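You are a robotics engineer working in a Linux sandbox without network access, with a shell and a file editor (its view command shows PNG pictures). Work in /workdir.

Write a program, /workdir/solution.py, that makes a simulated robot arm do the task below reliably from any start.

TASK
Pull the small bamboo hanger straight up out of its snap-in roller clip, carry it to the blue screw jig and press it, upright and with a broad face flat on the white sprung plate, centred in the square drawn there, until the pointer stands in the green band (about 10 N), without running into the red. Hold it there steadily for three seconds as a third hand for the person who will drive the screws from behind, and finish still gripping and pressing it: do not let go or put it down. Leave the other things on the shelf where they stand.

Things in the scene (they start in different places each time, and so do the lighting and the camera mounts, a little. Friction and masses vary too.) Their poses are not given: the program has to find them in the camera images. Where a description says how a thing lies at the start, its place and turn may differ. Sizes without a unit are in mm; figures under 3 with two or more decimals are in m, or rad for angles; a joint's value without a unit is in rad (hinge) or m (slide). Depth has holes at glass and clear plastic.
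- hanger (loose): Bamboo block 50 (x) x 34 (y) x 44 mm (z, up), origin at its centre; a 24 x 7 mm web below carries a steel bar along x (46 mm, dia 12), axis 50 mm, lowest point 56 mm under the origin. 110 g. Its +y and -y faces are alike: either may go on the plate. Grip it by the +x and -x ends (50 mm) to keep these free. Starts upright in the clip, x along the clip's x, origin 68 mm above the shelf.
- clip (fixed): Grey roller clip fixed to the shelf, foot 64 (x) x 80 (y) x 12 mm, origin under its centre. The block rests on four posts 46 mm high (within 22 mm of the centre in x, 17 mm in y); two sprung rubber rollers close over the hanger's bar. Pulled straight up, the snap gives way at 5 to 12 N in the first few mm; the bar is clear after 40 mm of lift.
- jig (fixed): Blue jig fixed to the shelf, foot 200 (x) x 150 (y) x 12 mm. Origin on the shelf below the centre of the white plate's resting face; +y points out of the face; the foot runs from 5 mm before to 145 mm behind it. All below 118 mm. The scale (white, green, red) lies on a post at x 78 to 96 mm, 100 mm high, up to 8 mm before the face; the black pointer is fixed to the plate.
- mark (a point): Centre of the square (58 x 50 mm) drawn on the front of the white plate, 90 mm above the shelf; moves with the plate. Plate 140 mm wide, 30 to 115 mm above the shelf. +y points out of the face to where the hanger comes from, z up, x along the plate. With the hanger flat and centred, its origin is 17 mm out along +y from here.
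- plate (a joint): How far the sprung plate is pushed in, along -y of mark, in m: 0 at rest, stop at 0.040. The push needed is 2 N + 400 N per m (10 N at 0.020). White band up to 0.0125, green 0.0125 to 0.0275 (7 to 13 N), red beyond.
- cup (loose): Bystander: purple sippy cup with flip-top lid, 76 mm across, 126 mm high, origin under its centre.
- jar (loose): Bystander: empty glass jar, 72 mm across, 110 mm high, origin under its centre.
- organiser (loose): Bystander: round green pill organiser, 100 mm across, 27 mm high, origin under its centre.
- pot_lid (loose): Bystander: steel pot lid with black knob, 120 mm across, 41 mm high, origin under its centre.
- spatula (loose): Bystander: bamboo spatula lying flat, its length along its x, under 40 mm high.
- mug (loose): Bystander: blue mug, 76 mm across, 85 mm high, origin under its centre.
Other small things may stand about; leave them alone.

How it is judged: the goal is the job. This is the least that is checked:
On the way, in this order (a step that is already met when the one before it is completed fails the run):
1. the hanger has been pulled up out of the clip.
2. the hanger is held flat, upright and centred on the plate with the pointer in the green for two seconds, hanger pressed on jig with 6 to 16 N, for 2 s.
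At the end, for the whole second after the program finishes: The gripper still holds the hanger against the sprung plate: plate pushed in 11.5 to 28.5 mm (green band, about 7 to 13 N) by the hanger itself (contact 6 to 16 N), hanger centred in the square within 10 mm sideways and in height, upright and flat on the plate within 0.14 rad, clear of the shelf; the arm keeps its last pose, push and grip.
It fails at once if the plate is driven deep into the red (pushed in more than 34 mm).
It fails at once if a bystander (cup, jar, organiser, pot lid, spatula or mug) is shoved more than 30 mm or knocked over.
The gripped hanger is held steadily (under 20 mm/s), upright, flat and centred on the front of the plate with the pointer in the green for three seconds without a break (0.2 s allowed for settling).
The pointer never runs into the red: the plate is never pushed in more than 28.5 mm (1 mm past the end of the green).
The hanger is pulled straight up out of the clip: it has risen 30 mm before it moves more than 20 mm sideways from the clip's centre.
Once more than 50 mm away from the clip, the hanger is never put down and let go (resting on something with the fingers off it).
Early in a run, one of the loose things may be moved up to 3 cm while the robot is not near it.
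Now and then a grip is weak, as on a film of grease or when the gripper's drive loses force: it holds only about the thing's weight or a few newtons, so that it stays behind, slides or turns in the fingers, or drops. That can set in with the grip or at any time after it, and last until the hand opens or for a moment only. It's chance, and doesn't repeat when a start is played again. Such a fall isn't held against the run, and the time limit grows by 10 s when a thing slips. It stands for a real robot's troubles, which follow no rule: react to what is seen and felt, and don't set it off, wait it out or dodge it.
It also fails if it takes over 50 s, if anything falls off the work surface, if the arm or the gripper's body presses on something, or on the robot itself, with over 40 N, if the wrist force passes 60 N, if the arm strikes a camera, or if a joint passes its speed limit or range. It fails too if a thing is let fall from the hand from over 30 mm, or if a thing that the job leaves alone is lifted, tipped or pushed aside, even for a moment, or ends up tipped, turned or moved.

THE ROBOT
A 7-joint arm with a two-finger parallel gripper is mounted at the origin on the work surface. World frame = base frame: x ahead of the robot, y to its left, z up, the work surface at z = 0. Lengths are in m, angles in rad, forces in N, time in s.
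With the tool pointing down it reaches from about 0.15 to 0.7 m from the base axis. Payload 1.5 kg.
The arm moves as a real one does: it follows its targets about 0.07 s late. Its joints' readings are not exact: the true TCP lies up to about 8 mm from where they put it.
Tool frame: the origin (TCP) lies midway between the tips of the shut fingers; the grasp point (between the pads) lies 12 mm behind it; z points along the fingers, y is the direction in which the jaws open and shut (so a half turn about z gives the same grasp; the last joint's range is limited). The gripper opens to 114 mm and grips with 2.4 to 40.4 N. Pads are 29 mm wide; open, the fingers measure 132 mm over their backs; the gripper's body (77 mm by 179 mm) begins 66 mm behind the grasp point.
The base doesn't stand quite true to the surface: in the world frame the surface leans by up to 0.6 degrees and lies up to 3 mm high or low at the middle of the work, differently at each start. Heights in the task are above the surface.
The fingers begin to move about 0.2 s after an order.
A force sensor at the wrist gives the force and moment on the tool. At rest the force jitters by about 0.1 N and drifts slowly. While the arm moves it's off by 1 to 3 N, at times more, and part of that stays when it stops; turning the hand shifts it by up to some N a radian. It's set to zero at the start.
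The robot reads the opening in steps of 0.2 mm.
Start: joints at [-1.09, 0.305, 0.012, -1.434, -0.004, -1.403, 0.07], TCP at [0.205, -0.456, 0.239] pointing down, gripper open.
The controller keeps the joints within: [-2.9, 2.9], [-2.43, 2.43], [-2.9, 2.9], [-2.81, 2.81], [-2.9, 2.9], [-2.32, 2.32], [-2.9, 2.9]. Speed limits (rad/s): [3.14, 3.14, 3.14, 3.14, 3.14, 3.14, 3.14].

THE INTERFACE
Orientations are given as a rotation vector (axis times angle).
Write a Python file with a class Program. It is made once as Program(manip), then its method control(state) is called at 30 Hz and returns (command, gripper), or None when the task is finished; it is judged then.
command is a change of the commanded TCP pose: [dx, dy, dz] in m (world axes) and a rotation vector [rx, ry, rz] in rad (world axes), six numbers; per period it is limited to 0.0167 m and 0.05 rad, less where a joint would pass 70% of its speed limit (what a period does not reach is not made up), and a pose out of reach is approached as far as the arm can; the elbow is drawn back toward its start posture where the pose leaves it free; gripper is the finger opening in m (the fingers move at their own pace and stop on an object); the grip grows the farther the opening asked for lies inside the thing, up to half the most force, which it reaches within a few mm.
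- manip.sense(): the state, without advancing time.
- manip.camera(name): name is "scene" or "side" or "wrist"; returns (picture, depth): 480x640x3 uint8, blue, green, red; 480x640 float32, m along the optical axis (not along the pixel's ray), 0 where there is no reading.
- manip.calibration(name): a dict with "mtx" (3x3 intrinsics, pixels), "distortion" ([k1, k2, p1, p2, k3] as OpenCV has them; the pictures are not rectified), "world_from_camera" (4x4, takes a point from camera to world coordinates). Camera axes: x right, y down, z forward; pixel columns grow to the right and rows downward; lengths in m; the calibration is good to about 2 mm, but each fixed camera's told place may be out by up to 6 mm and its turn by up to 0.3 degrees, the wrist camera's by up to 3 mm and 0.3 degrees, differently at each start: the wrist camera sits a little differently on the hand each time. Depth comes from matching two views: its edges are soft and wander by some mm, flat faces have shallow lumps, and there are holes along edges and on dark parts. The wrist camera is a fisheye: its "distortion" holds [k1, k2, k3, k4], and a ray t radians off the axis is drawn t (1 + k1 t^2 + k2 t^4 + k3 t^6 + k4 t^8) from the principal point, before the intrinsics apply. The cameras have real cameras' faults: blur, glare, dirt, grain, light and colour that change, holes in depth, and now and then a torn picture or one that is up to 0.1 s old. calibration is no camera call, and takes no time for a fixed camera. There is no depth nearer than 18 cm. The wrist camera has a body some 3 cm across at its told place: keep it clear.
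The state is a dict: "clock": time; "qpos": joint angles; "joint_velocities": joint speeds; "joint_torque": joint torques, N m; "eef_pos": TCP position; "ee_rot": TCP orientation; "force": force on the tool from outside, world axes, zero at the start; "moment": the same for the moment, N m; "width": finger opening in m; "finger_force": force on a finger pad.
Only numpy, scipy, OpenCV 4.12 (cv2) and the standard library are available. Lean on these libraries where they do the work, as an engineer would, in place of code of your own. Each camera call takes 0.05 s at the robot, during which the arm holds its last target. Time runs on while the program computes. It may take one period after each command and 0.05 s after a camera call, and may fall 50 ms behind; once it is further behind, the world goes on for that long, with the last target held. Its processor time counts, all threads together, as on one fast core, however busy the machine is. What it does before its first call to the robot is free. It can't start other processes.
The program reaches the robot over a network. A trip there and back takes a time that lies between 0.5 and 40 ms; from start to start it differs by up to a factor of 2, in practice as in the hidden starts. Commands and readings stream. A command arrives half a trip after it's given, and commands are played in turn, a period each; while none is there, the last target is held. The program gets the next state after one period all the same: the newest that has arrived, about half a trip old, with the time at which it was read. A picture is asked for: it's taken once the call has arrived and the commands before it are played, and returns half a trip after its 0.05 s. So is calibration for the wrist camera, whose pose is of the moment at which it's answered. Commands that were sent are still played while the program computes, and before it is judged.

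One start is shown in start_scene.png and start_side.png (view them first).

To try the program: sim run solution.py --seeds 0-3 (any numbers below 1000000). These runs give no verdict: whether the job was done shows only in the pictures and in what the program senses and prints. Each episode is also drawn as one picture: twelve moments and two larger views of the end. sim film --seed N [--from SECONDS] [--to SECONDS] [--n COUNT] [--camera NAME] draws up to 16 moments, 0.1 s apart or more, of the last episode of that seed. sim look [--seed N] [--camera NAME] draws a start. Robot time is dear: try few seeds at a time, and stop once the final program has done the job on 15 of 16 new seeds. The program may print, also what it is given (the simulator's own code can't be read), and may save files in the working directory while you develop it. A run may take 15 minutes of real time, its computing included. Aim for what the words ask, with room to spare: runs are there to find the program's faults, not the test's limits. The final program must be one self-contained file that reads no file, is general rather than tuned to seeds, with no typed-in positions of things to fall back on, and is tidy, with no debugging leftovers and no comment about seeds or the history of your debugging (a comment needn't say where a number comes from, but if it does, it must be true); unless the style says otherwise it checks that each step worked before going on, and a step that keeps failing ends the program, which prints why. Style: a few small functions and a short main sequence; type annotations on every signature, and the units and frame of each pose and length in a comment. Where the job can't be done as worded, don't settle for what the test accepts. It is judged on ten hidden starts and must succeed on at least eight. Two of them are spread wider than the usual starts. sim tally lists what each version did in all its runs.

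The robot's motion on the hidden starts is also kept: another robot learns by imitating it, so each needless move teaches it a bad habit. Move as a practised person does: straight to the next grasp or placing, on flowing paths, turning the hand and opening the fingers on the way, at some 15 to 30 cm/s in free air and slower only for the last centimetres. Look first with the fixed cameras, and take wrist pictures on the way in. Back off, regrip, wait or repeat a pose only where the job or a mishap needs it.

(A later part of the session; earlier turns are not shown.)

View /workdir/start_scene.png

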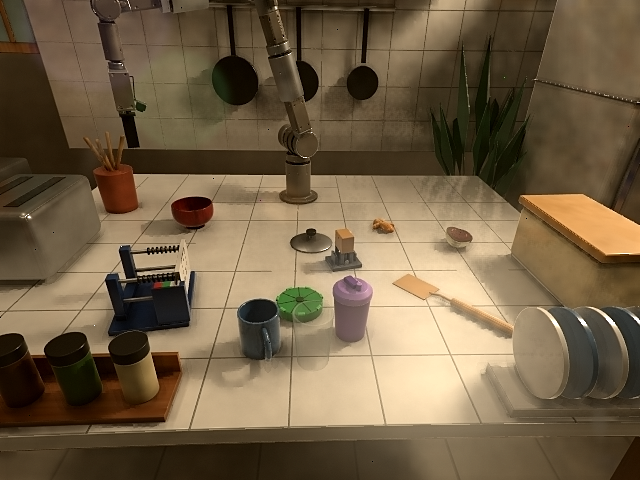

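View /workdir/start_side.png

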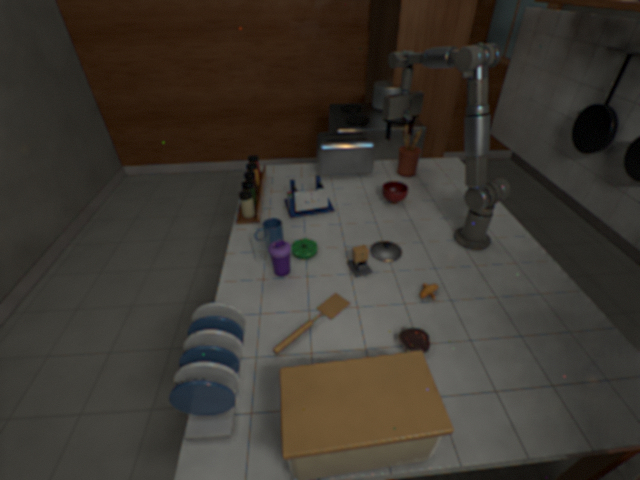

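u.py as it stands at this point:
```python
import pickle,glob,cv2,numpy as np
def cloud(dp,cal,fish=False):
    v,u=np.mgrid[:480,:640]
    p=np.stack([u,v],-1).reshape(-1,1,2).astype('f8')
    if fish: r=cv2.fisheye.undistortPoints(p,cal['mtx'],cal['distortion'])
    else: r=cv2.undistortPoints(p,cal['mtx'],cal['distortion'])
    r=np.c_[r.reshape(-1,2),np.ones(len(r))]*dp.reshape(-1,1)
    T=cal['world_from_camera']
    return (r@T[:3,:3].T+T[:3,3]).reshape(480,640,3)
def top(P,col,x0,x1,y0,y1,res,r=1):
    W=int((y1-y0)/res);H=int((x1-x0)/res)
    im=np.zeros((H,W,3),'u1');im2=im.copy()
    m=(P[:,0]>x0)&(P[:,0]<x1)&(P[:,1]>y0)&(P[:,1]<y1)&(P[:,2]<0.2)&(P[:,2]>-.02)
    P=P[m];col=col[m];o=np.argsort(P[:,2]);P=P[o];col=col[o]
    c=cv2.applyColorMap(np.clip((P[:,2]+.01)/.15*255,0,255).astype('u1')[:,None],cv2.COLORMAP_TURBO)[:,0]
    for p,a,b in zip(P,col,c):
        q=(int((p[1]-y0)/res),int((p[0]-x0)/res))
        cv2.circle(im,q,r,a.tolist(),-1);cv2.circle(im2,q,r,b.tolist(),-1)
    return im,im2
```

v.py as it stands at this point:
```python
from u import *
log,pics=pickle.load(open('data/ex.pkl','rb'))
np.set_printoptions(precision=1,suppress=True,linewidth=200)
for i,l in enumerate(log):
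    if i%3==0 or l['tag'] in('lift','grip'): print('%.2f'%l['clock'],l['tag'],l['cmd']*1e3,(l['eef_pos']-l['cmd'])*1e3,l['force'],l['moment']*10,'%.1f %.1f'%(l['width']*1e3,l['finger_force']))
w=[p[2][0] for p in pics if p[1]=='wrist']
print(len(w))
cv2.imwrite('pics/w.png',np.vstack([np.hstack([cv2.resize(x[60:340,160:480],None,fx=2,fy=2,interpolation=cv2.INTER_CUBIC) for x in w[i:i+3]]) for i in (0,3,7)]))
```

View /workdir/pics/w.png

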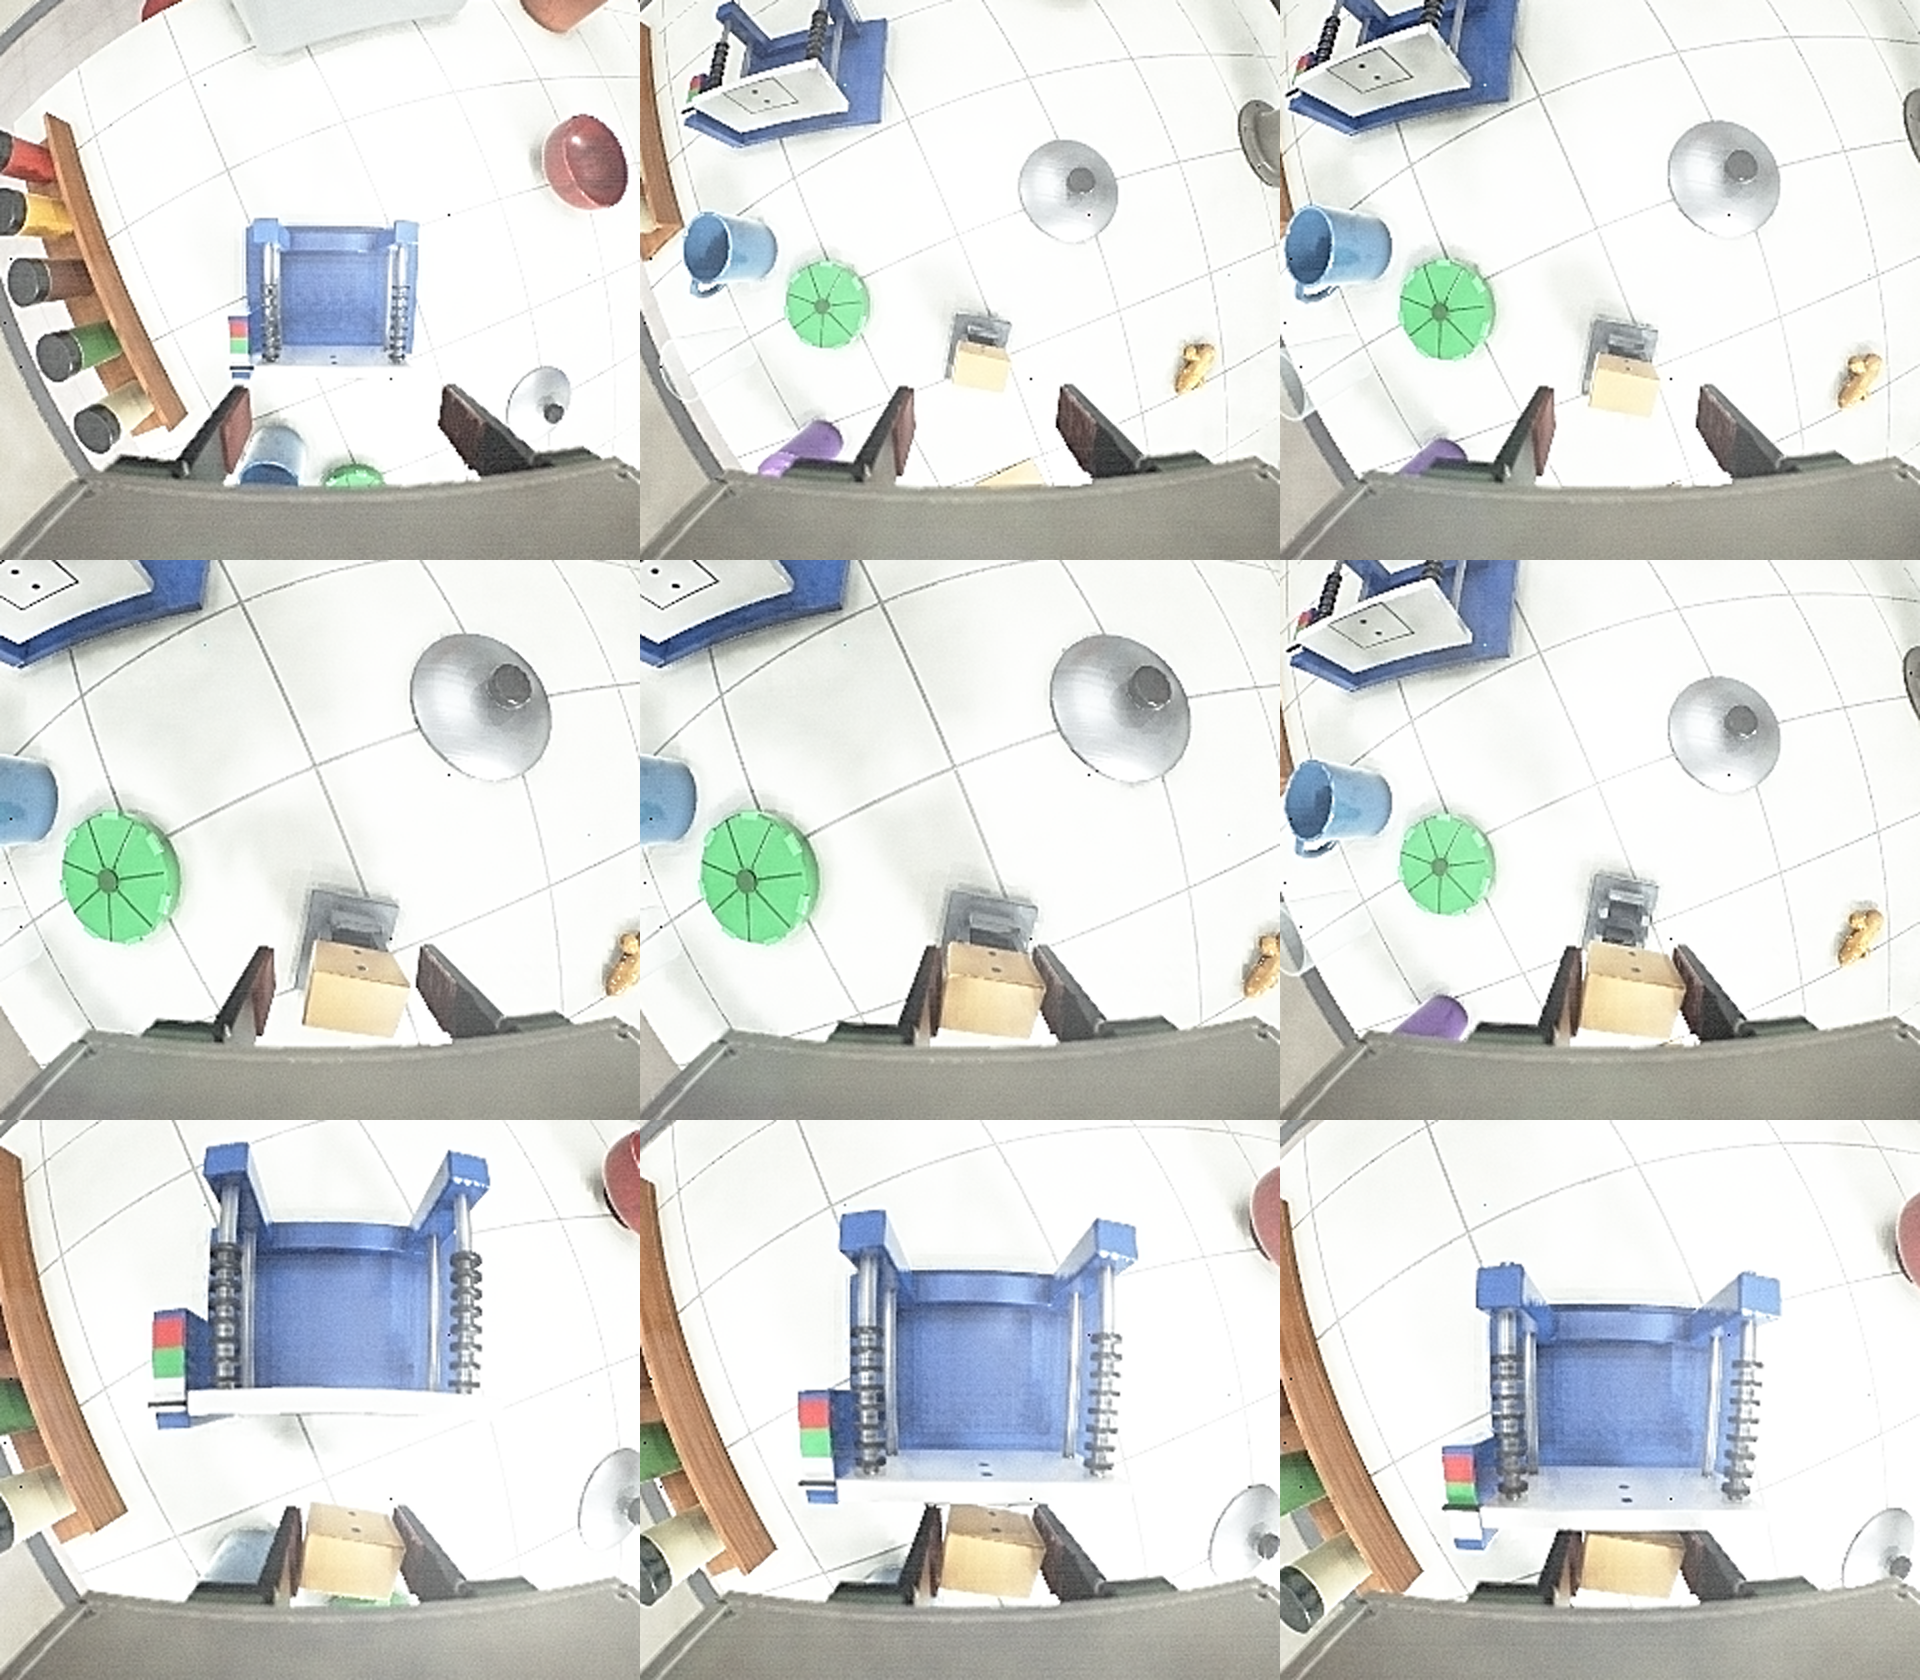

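```bash
cd /workdir; cat > v.py <<'E'
from u import *
from scipy.spatial.transform import Rotation as R
np.set_printoptions(precision=4,suppress=True,linewidth=200)
log,pics=pickle.load(open('data/ex.pkl','rb'))
w=[p for p in pics if p[1]=='wrist']
rows=[]
for k,(tag,n,(im,dp),cal,st) in enumerate(w):
    T=np.eye(4);T[:3,:3]=R.from_rotvec(st['ee_rot']).as_matrix();T[:3,3]=st['eef_pos']
    C=np.linalg.inv(T)@cal['world_from_camera']; print(tag,C[:3,3],R.from_matrix(C[:3,:3]).as_rotvec(),T[:3,2])
    if k in(0,1,2,6):
        P=cloud(dp,cal,True)
        rows.append(np.hstack(top(P[dp>0],im[dp>0],0.42,0.75,-.38,.22,.0007)))
cv2.imwrite('pics/t.png',np.vstack(rows))
E
python3 v.py
```

View /workdir/pics/t.png

View /workdir/pics/film_3_0.png

```text
overjig [ 0.0754 -0.0145 -0.1648] [-0.2109 -0.2107  1.5604] [-0.0072  0.0014 -1.    ]
look [ 0.0754 -0.0145 -0.1648] [-0.2109 -0.2107  1.5604] [-0.0046 -0.0003 -1.    ]
look2 [ 0.0754 -0.0145 -0.1648] [-0.2109 -0.2107  1.5604] [-0.0051 -0.0001 -1.    ]
down [ 0.0754 -0.0145 -0.1648] [-0.2109 -0.2107  1.5604] [-0.0046  0.0001 -1.    ]
grip [ 0.0754 -0.0145 -0.1648] [-0.2109 -0.2107  1.5605] [-0.0077 -0.0007 -1.    ]
lift [ 0.0754 -0.0145 -0.1648] [-0.2109 -0.2107  1.5604] [-0.004   0.0006 -1.    ]
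carry [ 0.0754 -0.0145 -0.1648] [-0.2109 -0.2107  1.5604] [-0.0033  0.0002 -1.    ]
carry2 [ 0.0754 -0.0145 -0.1648] [-0.2109 -0.2107  1.5604] [-0.0058  0.0014 -1.    ]
near [ 0.0754 -0.0145 -0.1648] [-0.2109 -0.2107  1.5604] [-0.0042  0.0002 -1.    ]
press [ 0.0754 -0.0145 -0.1648] [-0.2109 -0.2107  1.5604] [ 0.0002  0.0115 -0.9999]
```

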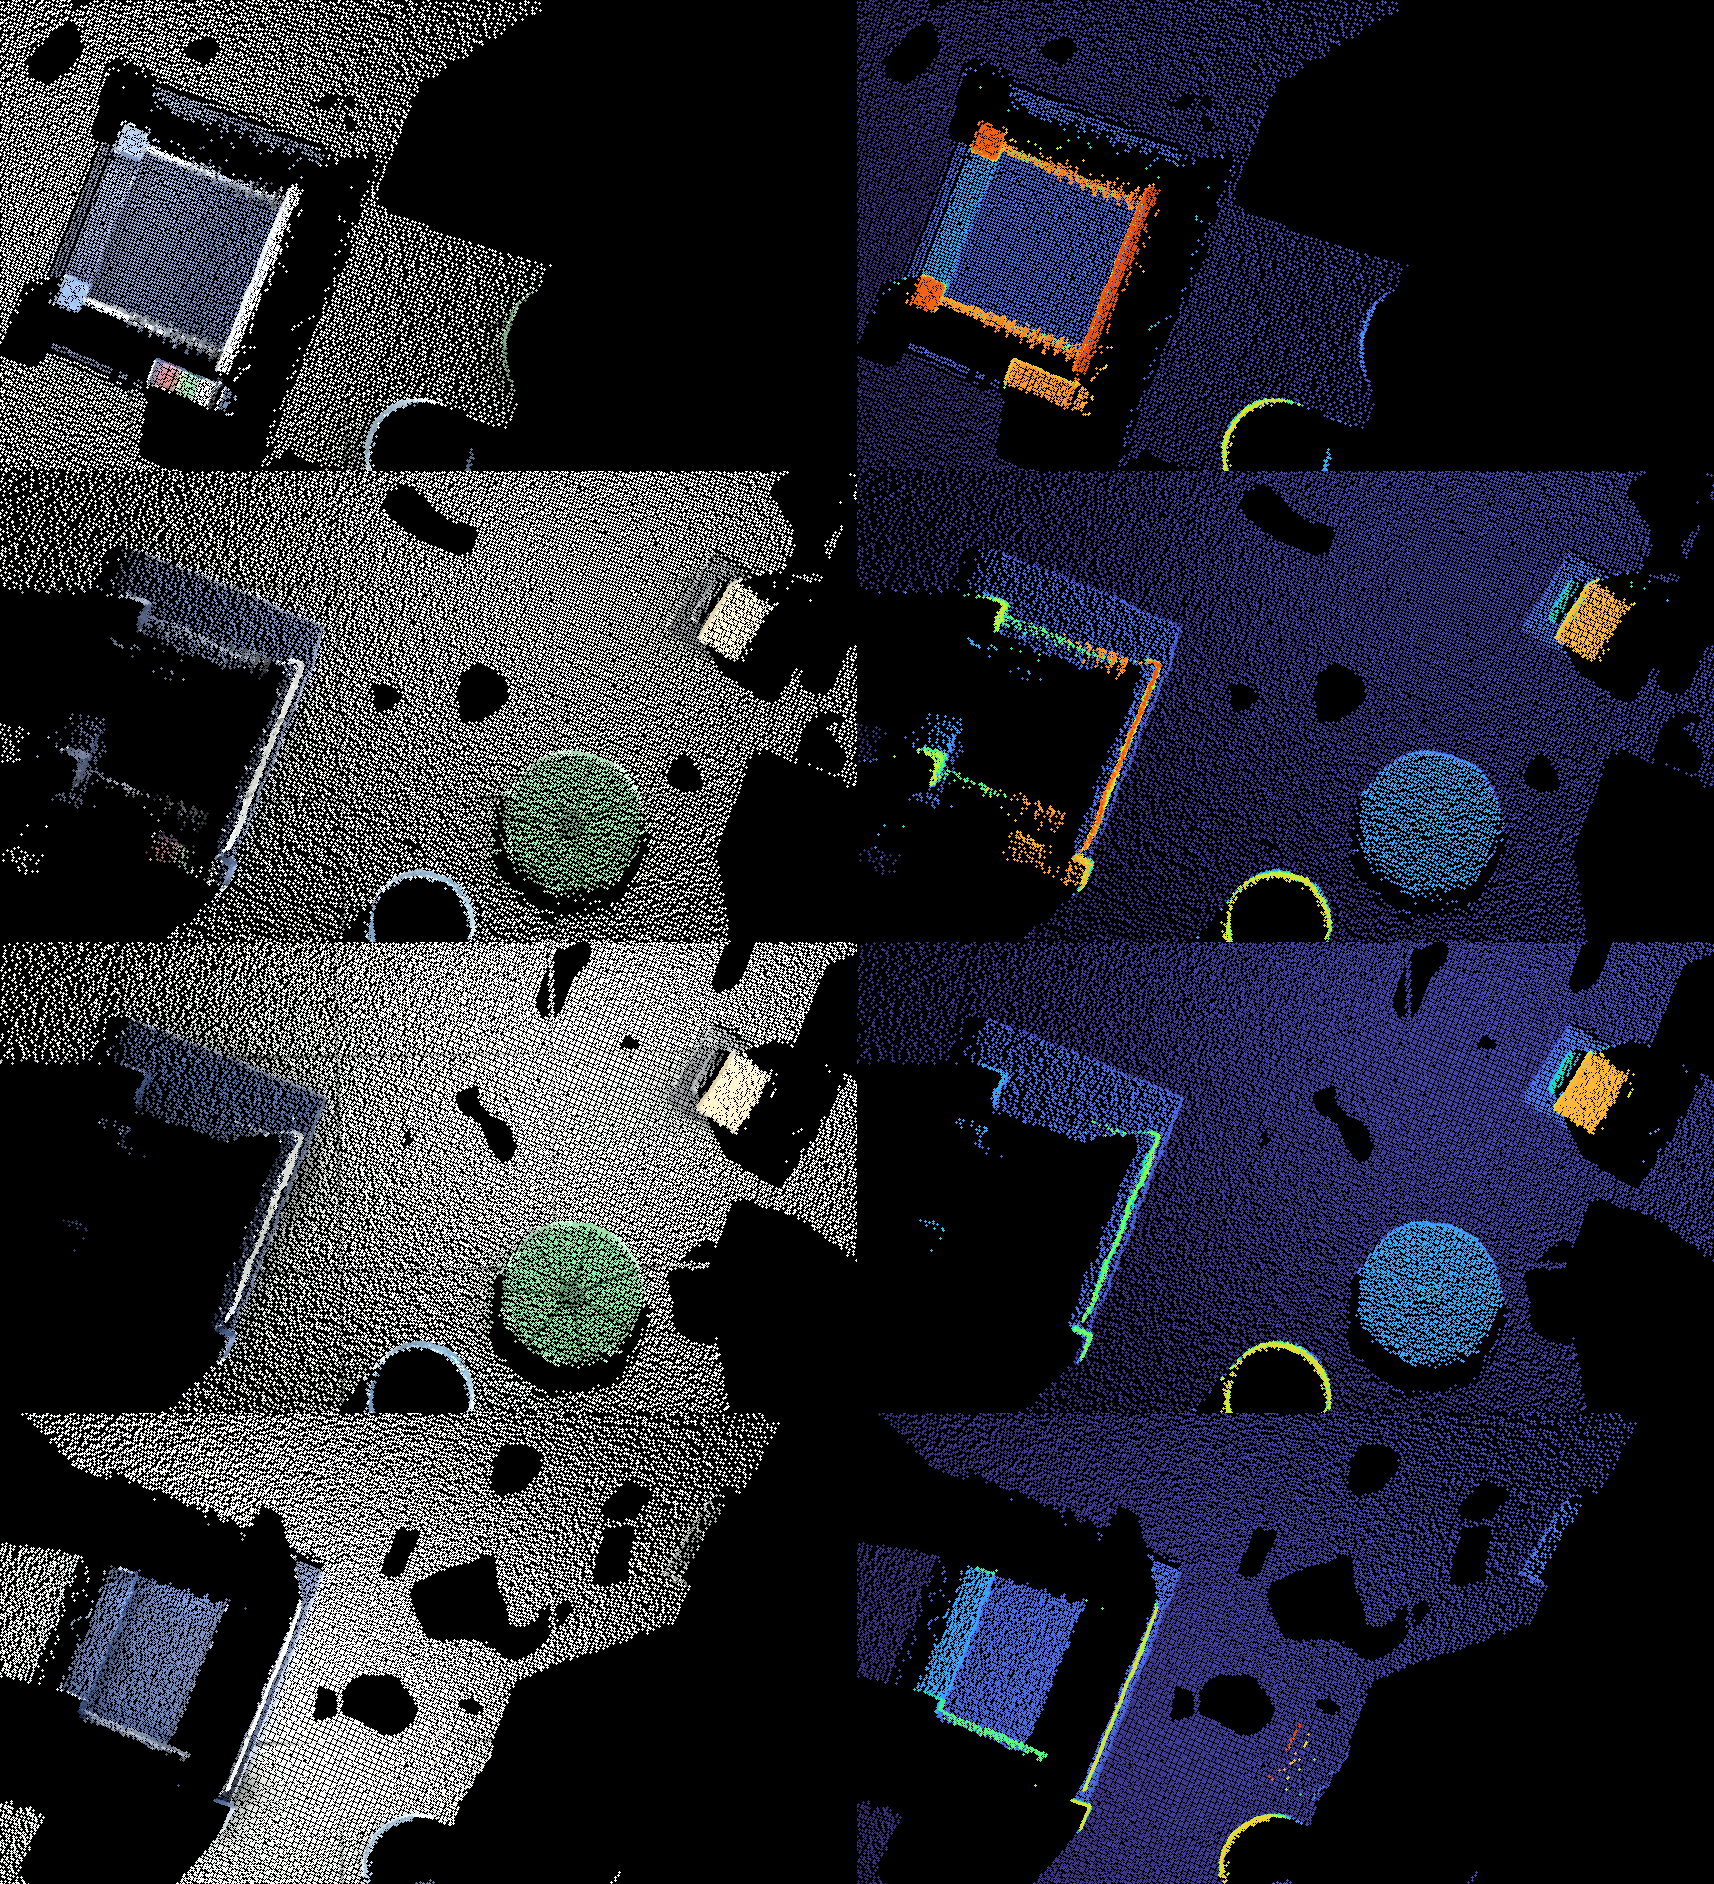

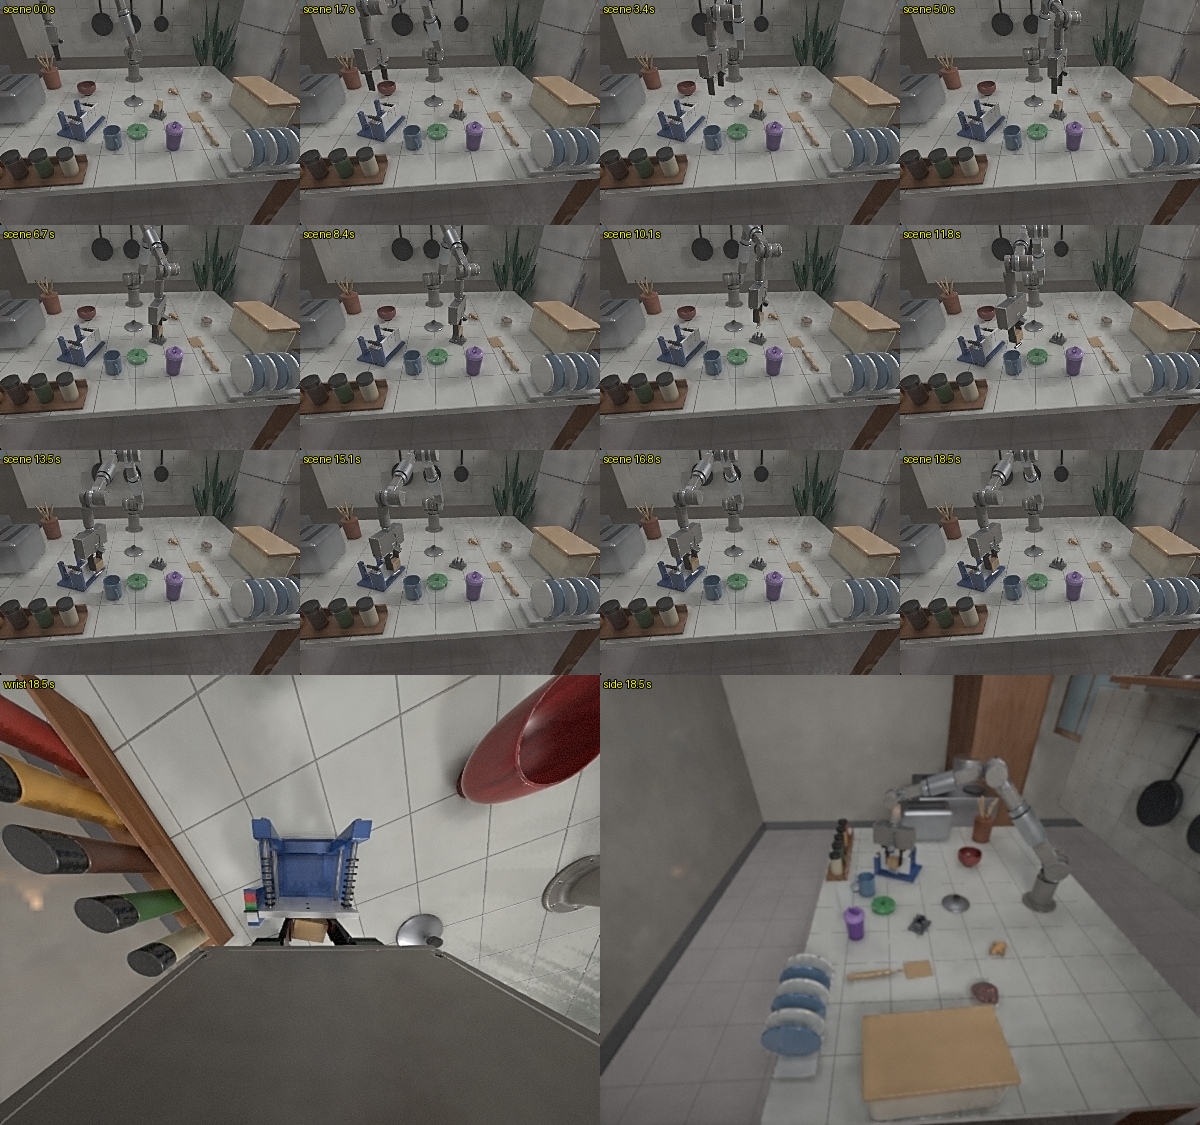

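```bash
cd /workdir; cat > v.py <<'E'
from u import *
from scipy.spatial.transform import Rotation as R
np.set_printoptions(precision=4,suppress=True,linewidth=200)
log,pics=pickle.load(open('data/ex.pkl','rb'))
w=[p for p in pics if p[1]=='wrist']
def plot(Q,C,a,b,ra,rb,s=3):
    im=np.full((int((rb[1]-rb[0])*s),int((ra[1]-ra[0])*s),3),60,'u1')
    for t in range(-200,200,20):
        cv2.line(im,(int((t-ra[0])*s),0),(int((t-ra[0])*s),2000),(90,90,90));cv2.putText(im,str(t),(int((t-ra[0])*s),12),0,.4,(0,255,255))
        cv2.line(im,(0,int((rb[1]-t)*s)),(2000,int((rb[1]-t)*s)),(90,90,90));cv2.putText(im,str(t),(0,int((rb[1]-t)*s)),0,.4,(0,255,255))
    for q,c in zip(Q,C): cv2.circle(im,(int((q[a]-ra[0])*s),int((rb[1]-q[b])*s)),1,c.tolist(),-1)
    return im
Qs=[];Cs=[]
for k in (0,1,6,7):
    tag,n,(im,dp),cal,st=w[k]
    P=cloud(dp,cal,True)[dp>0];C=im[dp>0]
    m=(abs(P[:,2])<.012)&(np.hypot(P[:,0]-.55,P[:,1]+.1)<.25)
    co=np.linalg.lstsq(np.c_[P[m,:2]-[.55,-.1],np.ones(m.sum())],P[m,2],rcond=None)[0];print(co)
    P[:,2]-=np.c_[P[:,:2]-[.55,-.1],np.ones(len(P))]@co
    Q=R.from_euler('z',0.37).apply(P-[.614,-.199,0])*1e3
    m=(abs(Q[:,0])<120)&(Q[:,1]<30)&(Q[:,1]>-170)&(Q[:,2]>4)
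    Qs.append(Q[m]);Cs.append(C[m])
Q=np.vstack(Qs);C=np.vstack(Cs);o=np.argsort(Q[:,2]);Q=Q[o];C=C[o]
a=plot(Q,C,0,1,(-120,120),(-170,30));b=plot(Q,C,1,2,(-190,50),(-20,180));c=plot(Q,C,0,2,(-120,120),(-20,180))
d=cv2.resize(w[5][2][0][205:265,300:372],(720,600),interpolation=cv2.INTER_CUBIC)
cv2.imwrite('pics/t.png',np.vstack([np.hstack([a,b]),np.hstack([c,d])]))
E
python3 v.py
```

View /workdir/pics/t.png

```text
[ 0.0087 -0.0063  0.0017]
[-0.0055  0.0025 -0.0001]
[ 0.0008 -0.0041  0.0001]
[ 0.0024 -0.0152  0.0004]
```

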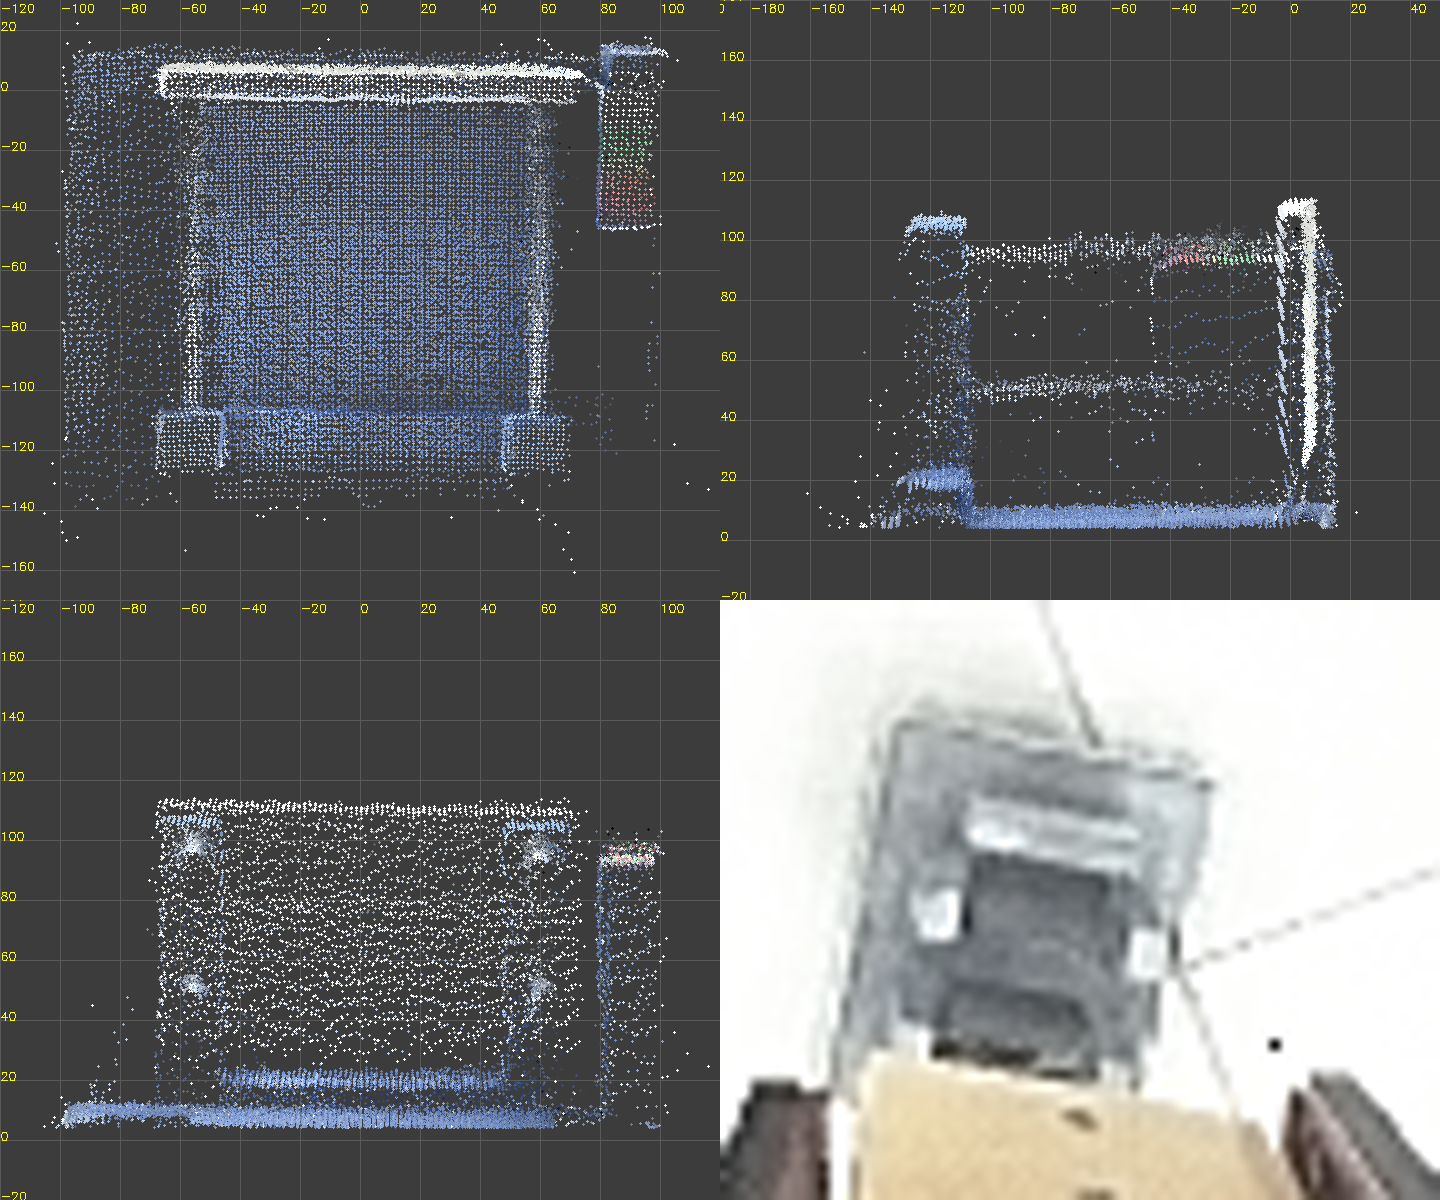

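```bash
cd /workdir; cat > solution.py <<'E'
"""Pull the hanger out of its clip and hold it pressed on the jig's sprung plate.

Lengths are in m, angles in rad, forces in N, times in s. A pose is a 4x4 matrix; it is in the
world frame unless its comment names another. The tool's +x side, which carries the wrist camera,
faces the plate, so that the camera sees the hanger, the jig and the pointer all the way.
"""
from collections.abc import Callable, Generator
from dataclasses import dataclass
from typing import Any

import cv2
import numpy as np
from scipy.interpolate import BPoly
from scipy.optimize import least_squares
from scipy.spatial import cKDTree
from scipy.spatial.transform import Rotation

cv2.setNumThreads(1)

Array = np.ndarray
Steps = Generator[Array, None, Any]  # yields one TCP command a period

PERIOD = 1 / 30
UP = np.array([0.0, 0.0, 1.0])

# Shapes as boxes [x0, x1, y0, y1, z0, z1], m, each in the frame of its own thing.
BLOCK = np.array([[-25, 25, -17, 17, -22, 22]]) / 1000
JIG = np.array([
    [-100, 100, -145, 5, 0, 12],  # foot
    [-70, 70, -10, 0, 30, 115],  # plate
    [78, 96, -52, 8, 0, 100],  # post of the scale
    [48, 68, -134, -114, 0, 110], [-68, -48, -134, -114, 0, 110],  # rear posts
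    [-48, 48, -134, -114, 0, 24],  # rear beam
    [53, 63, -114, -10, 92, 103], [-63, -53, -114, -10, 92, 103],  # upper rods
    [54, 62, -114, -10, 48, 56], [-62, -54, -114, -10, 48, 56],  # lower rods
]) / 1000
SEAT_HEIGHT = 0.068  # m, the hanger's origin above the shelf when it is in the clip
MARK_HEIGHT = 0.090  # m, the square's centre above the shelf


class Failure(Exception):
    """A step went wrong and cannot be made good."""


def pose(position: Any = (0, 0, 0), rotvec: Any = (0, 0, 0)) -> Array:
    """A pose from a position (m) and a rotation vector (rad), both in the parent frame."""
    result = np.eye(4)
    result[:3, :3] = cv2.Rodrigues(np.array(rotvec, float))[0]
    result[:3, 3] = position
    return result


def local(frame: Array, points: Array) -> Array:
    """Points (m) of the parent frame, expressed in `frame`."""
    return (points - frame[:3, 3]) @ frame[:3, :3]


def upright(values: Array) -> Array:
    """The level pose at [x, y, z (m), yaw (rad)]."""
    return pose(values[:3], UP * values[3])


def box_distance(points: Array, boxes: Array) -> Array:
    """Signed distance (m) from each point to the nearest box; both are in the same frame."""
    beyond = np.maximum(boxes[:, 0::2] - points[:, None], points[:, None] - boxes[:, 1::2])
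    return (np.linalg.norm(np.maximum(beyond, 0), axis=2) + np.minimum(beyond.max(2), 0)).min(1)


def thinned(points: Array, count: int) -> Array:
    """At most `count` of the points, evenly picked."""
    return points[np.linspace(0, len(points) - 1, min(count, len(points))).astype(int)]


# ---------------------------------------------------------------- seeing

@dataclass
class View:
    """One picture, with the points of its depth that lie within the arm's reach."""
    picture: Array  # blue, green, red, balanced so that the shelf is grey
    camera: Array  # world pose of the camera
    points: Array  # m, world
    colours: Array
    heights: Array  # m above the shelf


class Camera:
    """One of the robot's cameras."""

    def __init__(self, manip: Any, name: str) -> None:
        self.manip, self.name = manip, name
        calibration = manip.calibration(name)
        self.lens = calibration["mtx"], calibration["distortion"]
        self.mount = calibration["world_from_camera"]  # world; the wrist camera's is in the tool frame
        if name == "wrist":
            self.mount = np.linalg.inv(tool_pose(manip.sense())) @ self.mount
        self.grid = self.rays(np.mgrid[0:640:2, 0:480:2].T.reshape(-1, 2))

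    def rays(self, pixels: Array) -> Array:
        """The rays [x, y, 1] through pixels [column, row], camera frame."""
        model = cv2.fisheye if self.name == "wrist" else cv2
        flat = model.undistortPoints(pixels.reshape(-1, 1, 2).astype(float), *self.lens)
        return np.c_[flat.reshape(-1, 2), np.ones(len(flat))]

    def pixels(self, points: Array) -> Array:
        """Where the wrist camera draws points (m, camera frame): [column, row]."""
        flat = (points[:, :2] / points[:, 2:]).reshape(-1, 1, 2)
        return cv2.fisheye.distortPoints(flat, *self.lens).reshape(-1, 2)

    def look(self) -> View:
        """Take a picture and find the shelf in it."""
        picture, depth = self.manip.camera(self.name)
        camera = tool_pose(self.manip.sense()) @ self.mount if self.name == "wrist" else self.mount
        depth = depth[::2, ::2].ravel()
        points = (self.grid * depth[:, None]) @ camera[:3, :3].T + camera[:3, 3]
        keep = (depth > 0) & (np.hypot(points[:, 0], points[:, 1]) < 0.85) & (points[:, 0] > 0.05)
        keep &= (points[:, 2] > -0.04) & (points[:, 2] < 0.25)
        points, colours = points[keep], picture[::2, ::2].reshape(-1, 3)[keep]
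        heights = shelf_heights(points)
        grey = np.median(thinned(colours[abs(heights) < 0.004], 2000), axis=0) + 1
        gain = (grey.mean() / grey).astype(np.float32)
        return View(picture * gain, camera, points, colours * gain, heights)


def tool_pose(state: dict) -> Array:
    """World pose of the TCP as the joints read it."""
    return pose(state["eef_pos"], state["ee_rot"])


def shelf_heights(points: Array) -> Array:
    """Height (m) of world points above the plane of the shelf, which is fitted to them."""
    sample = thinned(points[points[:, 2] < 0.03], 2000)
    if len(sample) < 200:
        raise Failure("the shelf is not in view")
    terms = np.c_[sample[:, :2], np.ones(len(sample))]
    plane = np.array([0, 0, np.median(sample[:, 2])])
    for band in (0.012, 0.006, 0.004, 0.003):
        near = abs(terms @ plane - sample[:, 2]) < band
        plane = np.linalg.lstsq(terms[near], sample[near, 2], rcond=None)[0]
    return points[:, 2] - points[:, :2] @ plane[:2] - plane[2]


def warmth(colours: Array) -> Array:
    """Red against blue, -1 to 1: bamboo is well above 0, the jig well below."""
    return (colours[..., 2] - colours[..., 0]) / (colours[..., 2] + colours[..., 0] + 20)


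def is_bamboo(colours: Array) -> Array:
    """Which colours are a light yellow-brown."""
    blue, green, red = np.moveaxis(colours, -1, 0)
    return (warmth(colours) > 0.06) & (green - blue > 0.3 * (red - blue)) & (green < 1.05 * red)


def fit_boxes(points: Array, boxes: Array, guess: Array, noise: float) -> tuple[Array, float]:
    """Fit a level shape to world points: its pose, and the share of the points that lie on it."""
    def misfit(change: Array) -> Array:
        return box_distance(local(guess @ upright(change), points), boxes)
    fit = least_squares(misfit, np.zeros(4), loss="cauchy", f_scale=noise, x_scale=[1, 1, 1, 15],
                        max_nfev=15, ftol=1e-3)
    return guess @ upright(fit.x), float(np.mean(abs(fit.fun) < 2 * noise))


def survey(views: list[View]) -> tuple[Array, Array]:
    """The things on the shelf in fixed views: points (m; world x, y, and height) and colours."""
    points = np.vstack([np.c_[view.points[:, :2], view.heights] for view in views])
    colours = np.vstack([view.colours for view in views])
    raised = points[:, 2] > 0.006
    return points[raised], colours[raised]


def find_jig(points: Array, colours: Array) -> Array | None:
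    """Rough world pose of the jig: its shape is tried at every turn on the larger blue patches."""
    blue = thinned(points[(warmth(colours) < -0.15) & (points[:, 2] < 0.12)], 600)
    best, best_score = None, 60.0
    for _ in range(3):
        if len(blue) < 20:
            break
        tree = cKDTree(blue[:, :2])
        low = blue[blue[:, 2] < 0.025, :2]
        if not len(low):
            break
        counts = cKDTree(low).query_ball_point(low, 0.12, return_length=True)
        patch = low[np.linalg.norm(low - low[counts.argmax()], axis=1) < 0.2]
        centre = np.mean(cv2.boxPoints(cv2.minAreaRect(patch.astype(np.float32))), axis=0)
        near = points[np.linalg.norm(points[:, :2] - centre, axis=1) < 0.15]
        sample = thinned(near, 120)
        tries = [pose([*centre, 0], UP * yaw) @ pose([x, 0.07 + y, 0])
                 for yaw in np.arange(0, 2 * np.pi, 0.2) for x in (-0.02, 0, 0.02) for y in (-0.02, 0, 0.02)]
        cost = [np.minimum(abs(box_distance(local(t, sample), JIG)), 0.02).sum() for t in tries]
        for index in np.argsort(cost)[:4]:
            jig, share = fit_boxes(thinned(near, 300), JIG, tries[index], 0.004)
            if share * len(near) > best_score and share > 0.5:
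                best, best_score = jig, share * len(near)
        if best is not None:
            break
        blue = blue[np.linalg.norm(blue[:, :2] - centre, axis=1) > 0.1]
    return best


def find_hanger(points: Array, colours: Array) -> Array | None:
    """Rough world pose of the hanger in its clip: a bamboo block that stands alone at its height."""
    level = abs(points[:, 2] - SEAT_HEIGHT) < 0.028
    wood = points[level & is_bamboo(colours)]
    if len(wood) < 20:
        return None
    seeds = thinned(wood, 400)[:, :2]
    def count(cloud: Array, radius: float) -> Array:
        return cKDTree(cloud[:, :2]).query_ball_point(seeds, radius, return_length=True)
    high = points[points[:, 2] > SEAT_HEIGHT - 0.015]
    score = count(wood, 0.035) - 2 * (count(high, 0.065) - count(high, 0.04)) \
        - 3 * count(points[points[:, 2] > SEAT_HEIGHT + 0.035], 0.05)
    block = wood[np.linalg.norm(wood[:, :2] - seeds[score.argmax()], axis=1) < 0.045]
    centre = [*np.median(block[:, :2], axis=0), SEAT_HEIGHT]
    fits = [fit_boxes(block, BLOCK, pose(centre, UP * yaw), 0.002) for yaw in np.arange(4) * np.pi / 4]
    hanger, share = max(fits, key=lambda fit: fit[1])
    return hanger if score.max() > 15 and share > 0.5 else None


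def measure_jig(view: View, guess: Array) -> Array | None:
    """World pose of the jig from a wrist view, near `guess`."""
    inside = local(guess, view.points)
    near = (abs(inside[:, 0]) < 0.115) & (abs(inside[:, 1] + 0.07) < 0.095)
    points = thinned(view.points[near & (view.heights > 0.02) & (view.heights < 0.13)], 500)
    if len(points) < 100:
        return None
    jig, _ = fit_boxes(thinned(points, 150), JIG, guess, 0.006)
    jig, share = fit_boxes(points, JIG, jig, 0.0015)
    return jig if share > 0.6 else None


def measure_hanger(view: View, guess: Array) -> Array | None:
    """World pose of the standing hanger from a wrist view, near `guess`."""
    near = np.linalg.norm(view.points[:, :2] - guess[:2, 3], axis=1) < 0.07
    points = view.points[near & (view.heights > 0.05) & (view.heights < 0.115) & is_bamboo(view.colours)]
    if len(points) < 50:
        return None
    top = points[points[:, 2] > np.percentile(points[:, 2], 90) - 0.006]
    centre = np.median(top, axis=0) - UP * BLOCK[0, 5]
    axis = np.linalg.svd(top[:, :2] - top[:, :2].mean(0), full_matrices=False)[2][0]
    hanger, share = fit_boxes(points, BLOCK, pose(centre, UP * np.arctan2(axis[1], axis[0])), 0.001)
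    return hanger if share > 0.6 else None


# ---------------------------------------------------------------- moving

class Arm:
    """The robot's newest state and what it has been told to do."""

    def __init__(self, manip: Any) -> None:
        self.state = manip.sense()
        self.target = tool_pose(self.state)  # world pose that the commands so far lead to
        self.opening = self.state["width"]  # m, asked of the fingers

    @property
    def tool(self) -> Array:
        return tool_pose(self.state)

    def step(self, target: Array) -> Array:
        """The command that shifts the target to a world pose close by."""
        turn = Rotation.from_matrix(target[:3, :3] @ self.target[:3, :3].T).as_rotvec()
        command = np.r_[target[:3, 3] - self.target[:3, 3], turn]
        self.target = target
        return command

    def wait(self, seconds: float) -> Steps:
        for _ in range(round(seconds / PERIOD)):
            yield np.zeros(6)

    def move(self, goal: Array, via: Any = (), speed: float = 0.28, ramp: float = 0.4,
             turning: tuple[float, float] = (0.0, 1.0)) -> Steps:
        """Glide to a world pose on the Bezier curve with the control points `via` (m, world).

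        The speed (m/s) builds and fades over `ramp` (s); the hand turns over the share `turning` of the way.
        """
        start = self.target
        curve = BPoly(np.array([start[:3, 3], *via, goal[:3, 3]])[:, None], [0, 1])
        knots = np.linspace(0, 1, 100)
        along = np.r_[0, np.linalg.norm(np.diff(curve(knots), axis=0), axis=1).cumsum()] + 1e-9 * knots
        turn = Rotation.from_matrix(goal[:3, :3] @ start[:3, :3].T).as_rotvec()
        cruise = max(along[-1] / speed, np.linalg.norm(turn) / (0.75 * np.ptp(turning)), 0.2)
        rate = np.convolve(np.ones(round(cruise / PERIOD)), np.hanning(round(ramp / PERIOD) + 2)[1:-1])
        for done in rate.cumsum() / rate.sum():
            share = np.interp(done, turning, (0, 1))
            target = pose(rotvec=turn * share * share * (3 - 2 * share)) @ start
            target[:3, 3] = curve(np.interp(done * along[-1], along, knots))
            yield self.step(target)
E
cat > off.py <<'E'
import pickle,glob,time,numpy as np,cv2
import solution as S
np.set_printoptions(precision=4,suppress=True,linewidth=200)
def show(T): return None if T is None else '%s yaw %.1f'%((T[:3,3]*1e3).round(1),np.degrees(np.arctan2(T[1,0],T[0,0])))
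class Fake:
    def __init__(s,pic,cal,st): s.a=pic,cal,st
    def camera(s,n): return s.a[0]
    def calibration(s,n): return s.a[1]
    def sense(s): return s.a[2]
def T(f,*a):
    t=time.process_time();r=f(*a);print('   [%s %.0f ms]'%(f.__name__,(time.process_time()-t)*1e3),end='');return r
if __name__=='__main__':
  for f in sorted(glob.glob('data/start_*'))[::-1]:
    d=pickle.load(open(f,'rb'))
    v=[T(T(S.Camera,Fake(d[n][0],d[n+'_cal'],d['st']),n).look) for n in('scene','side')]
    pc=S.survey(v);j=T(S.find_jig,*pc);h=T(S.find_hanger,*pc);print('\n',show(j),show(h))
  log,pics=pickle.load(open('data/ex.pkl','rb'))
  for tag,n,a,cal,st in [p for p in pics if p[1]=='wrist'][:8]:
    v=T(S.Camera(Fake(a,cal,st),n).look)
    print(tag,show(T(S.measure_jig,v,j)),show(T(S.measure_hanger,v,h)))
E
OMP_NUM_THREADS=1 python3 off.py
```

```text
   [Camera 512 ms]   [look 242 ms]   [Camera 171 ms]   [look 592 ms]   [find_jig 152 ms]   [find_hanger 57 ms]
 [ 529.2 -226.2    0.3] yaw 1.8 [512.7 204.1  66.3] yaw 27.8
   [Camera 11 ms]   [look 12 ms]   [Camera 9 ms]   [look 40 ms]   [find_jig 180 ms]   [find_hanger 57 ms]
 [ 723.1 -188.8    2.1] yaw -116.2 [526.8 127.2  67.1] yaw -30.9
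   [look 11 ms]   [measure_jig 42 ms]   [measure_hanger 1 ms]overjig None None
   [look 12 ms]   [measure_jig 33 ms]   [measure_hanger 12 ms]look None [527.5 134.6  69.2] yaw 148.4
   [look 14 ms]   [measure_jig 41 ms]   [measure_hanger 9 ms]look2 None [528.9 133.6  69. ] yaw 147.4
   [look 77 ms]   [measure_jig 0 ms]   [measure_hanger 1 ms]down None None
   [look 9 ms]   [measure_jig 0 ms]   [measure_hanger 1 ms]grip None None
   [look 9 ms]   [measure_jig 35 ms]   [measure_hanger 1 ms]lift None None
   [look 145 ms]   [measure_jig 27 ms]   [measure_hanger 1 ms]carry None None
   [look 9 ms]   [measure_jig 0 ms]   [measure_hanger 0 ms]carry2 None None
```

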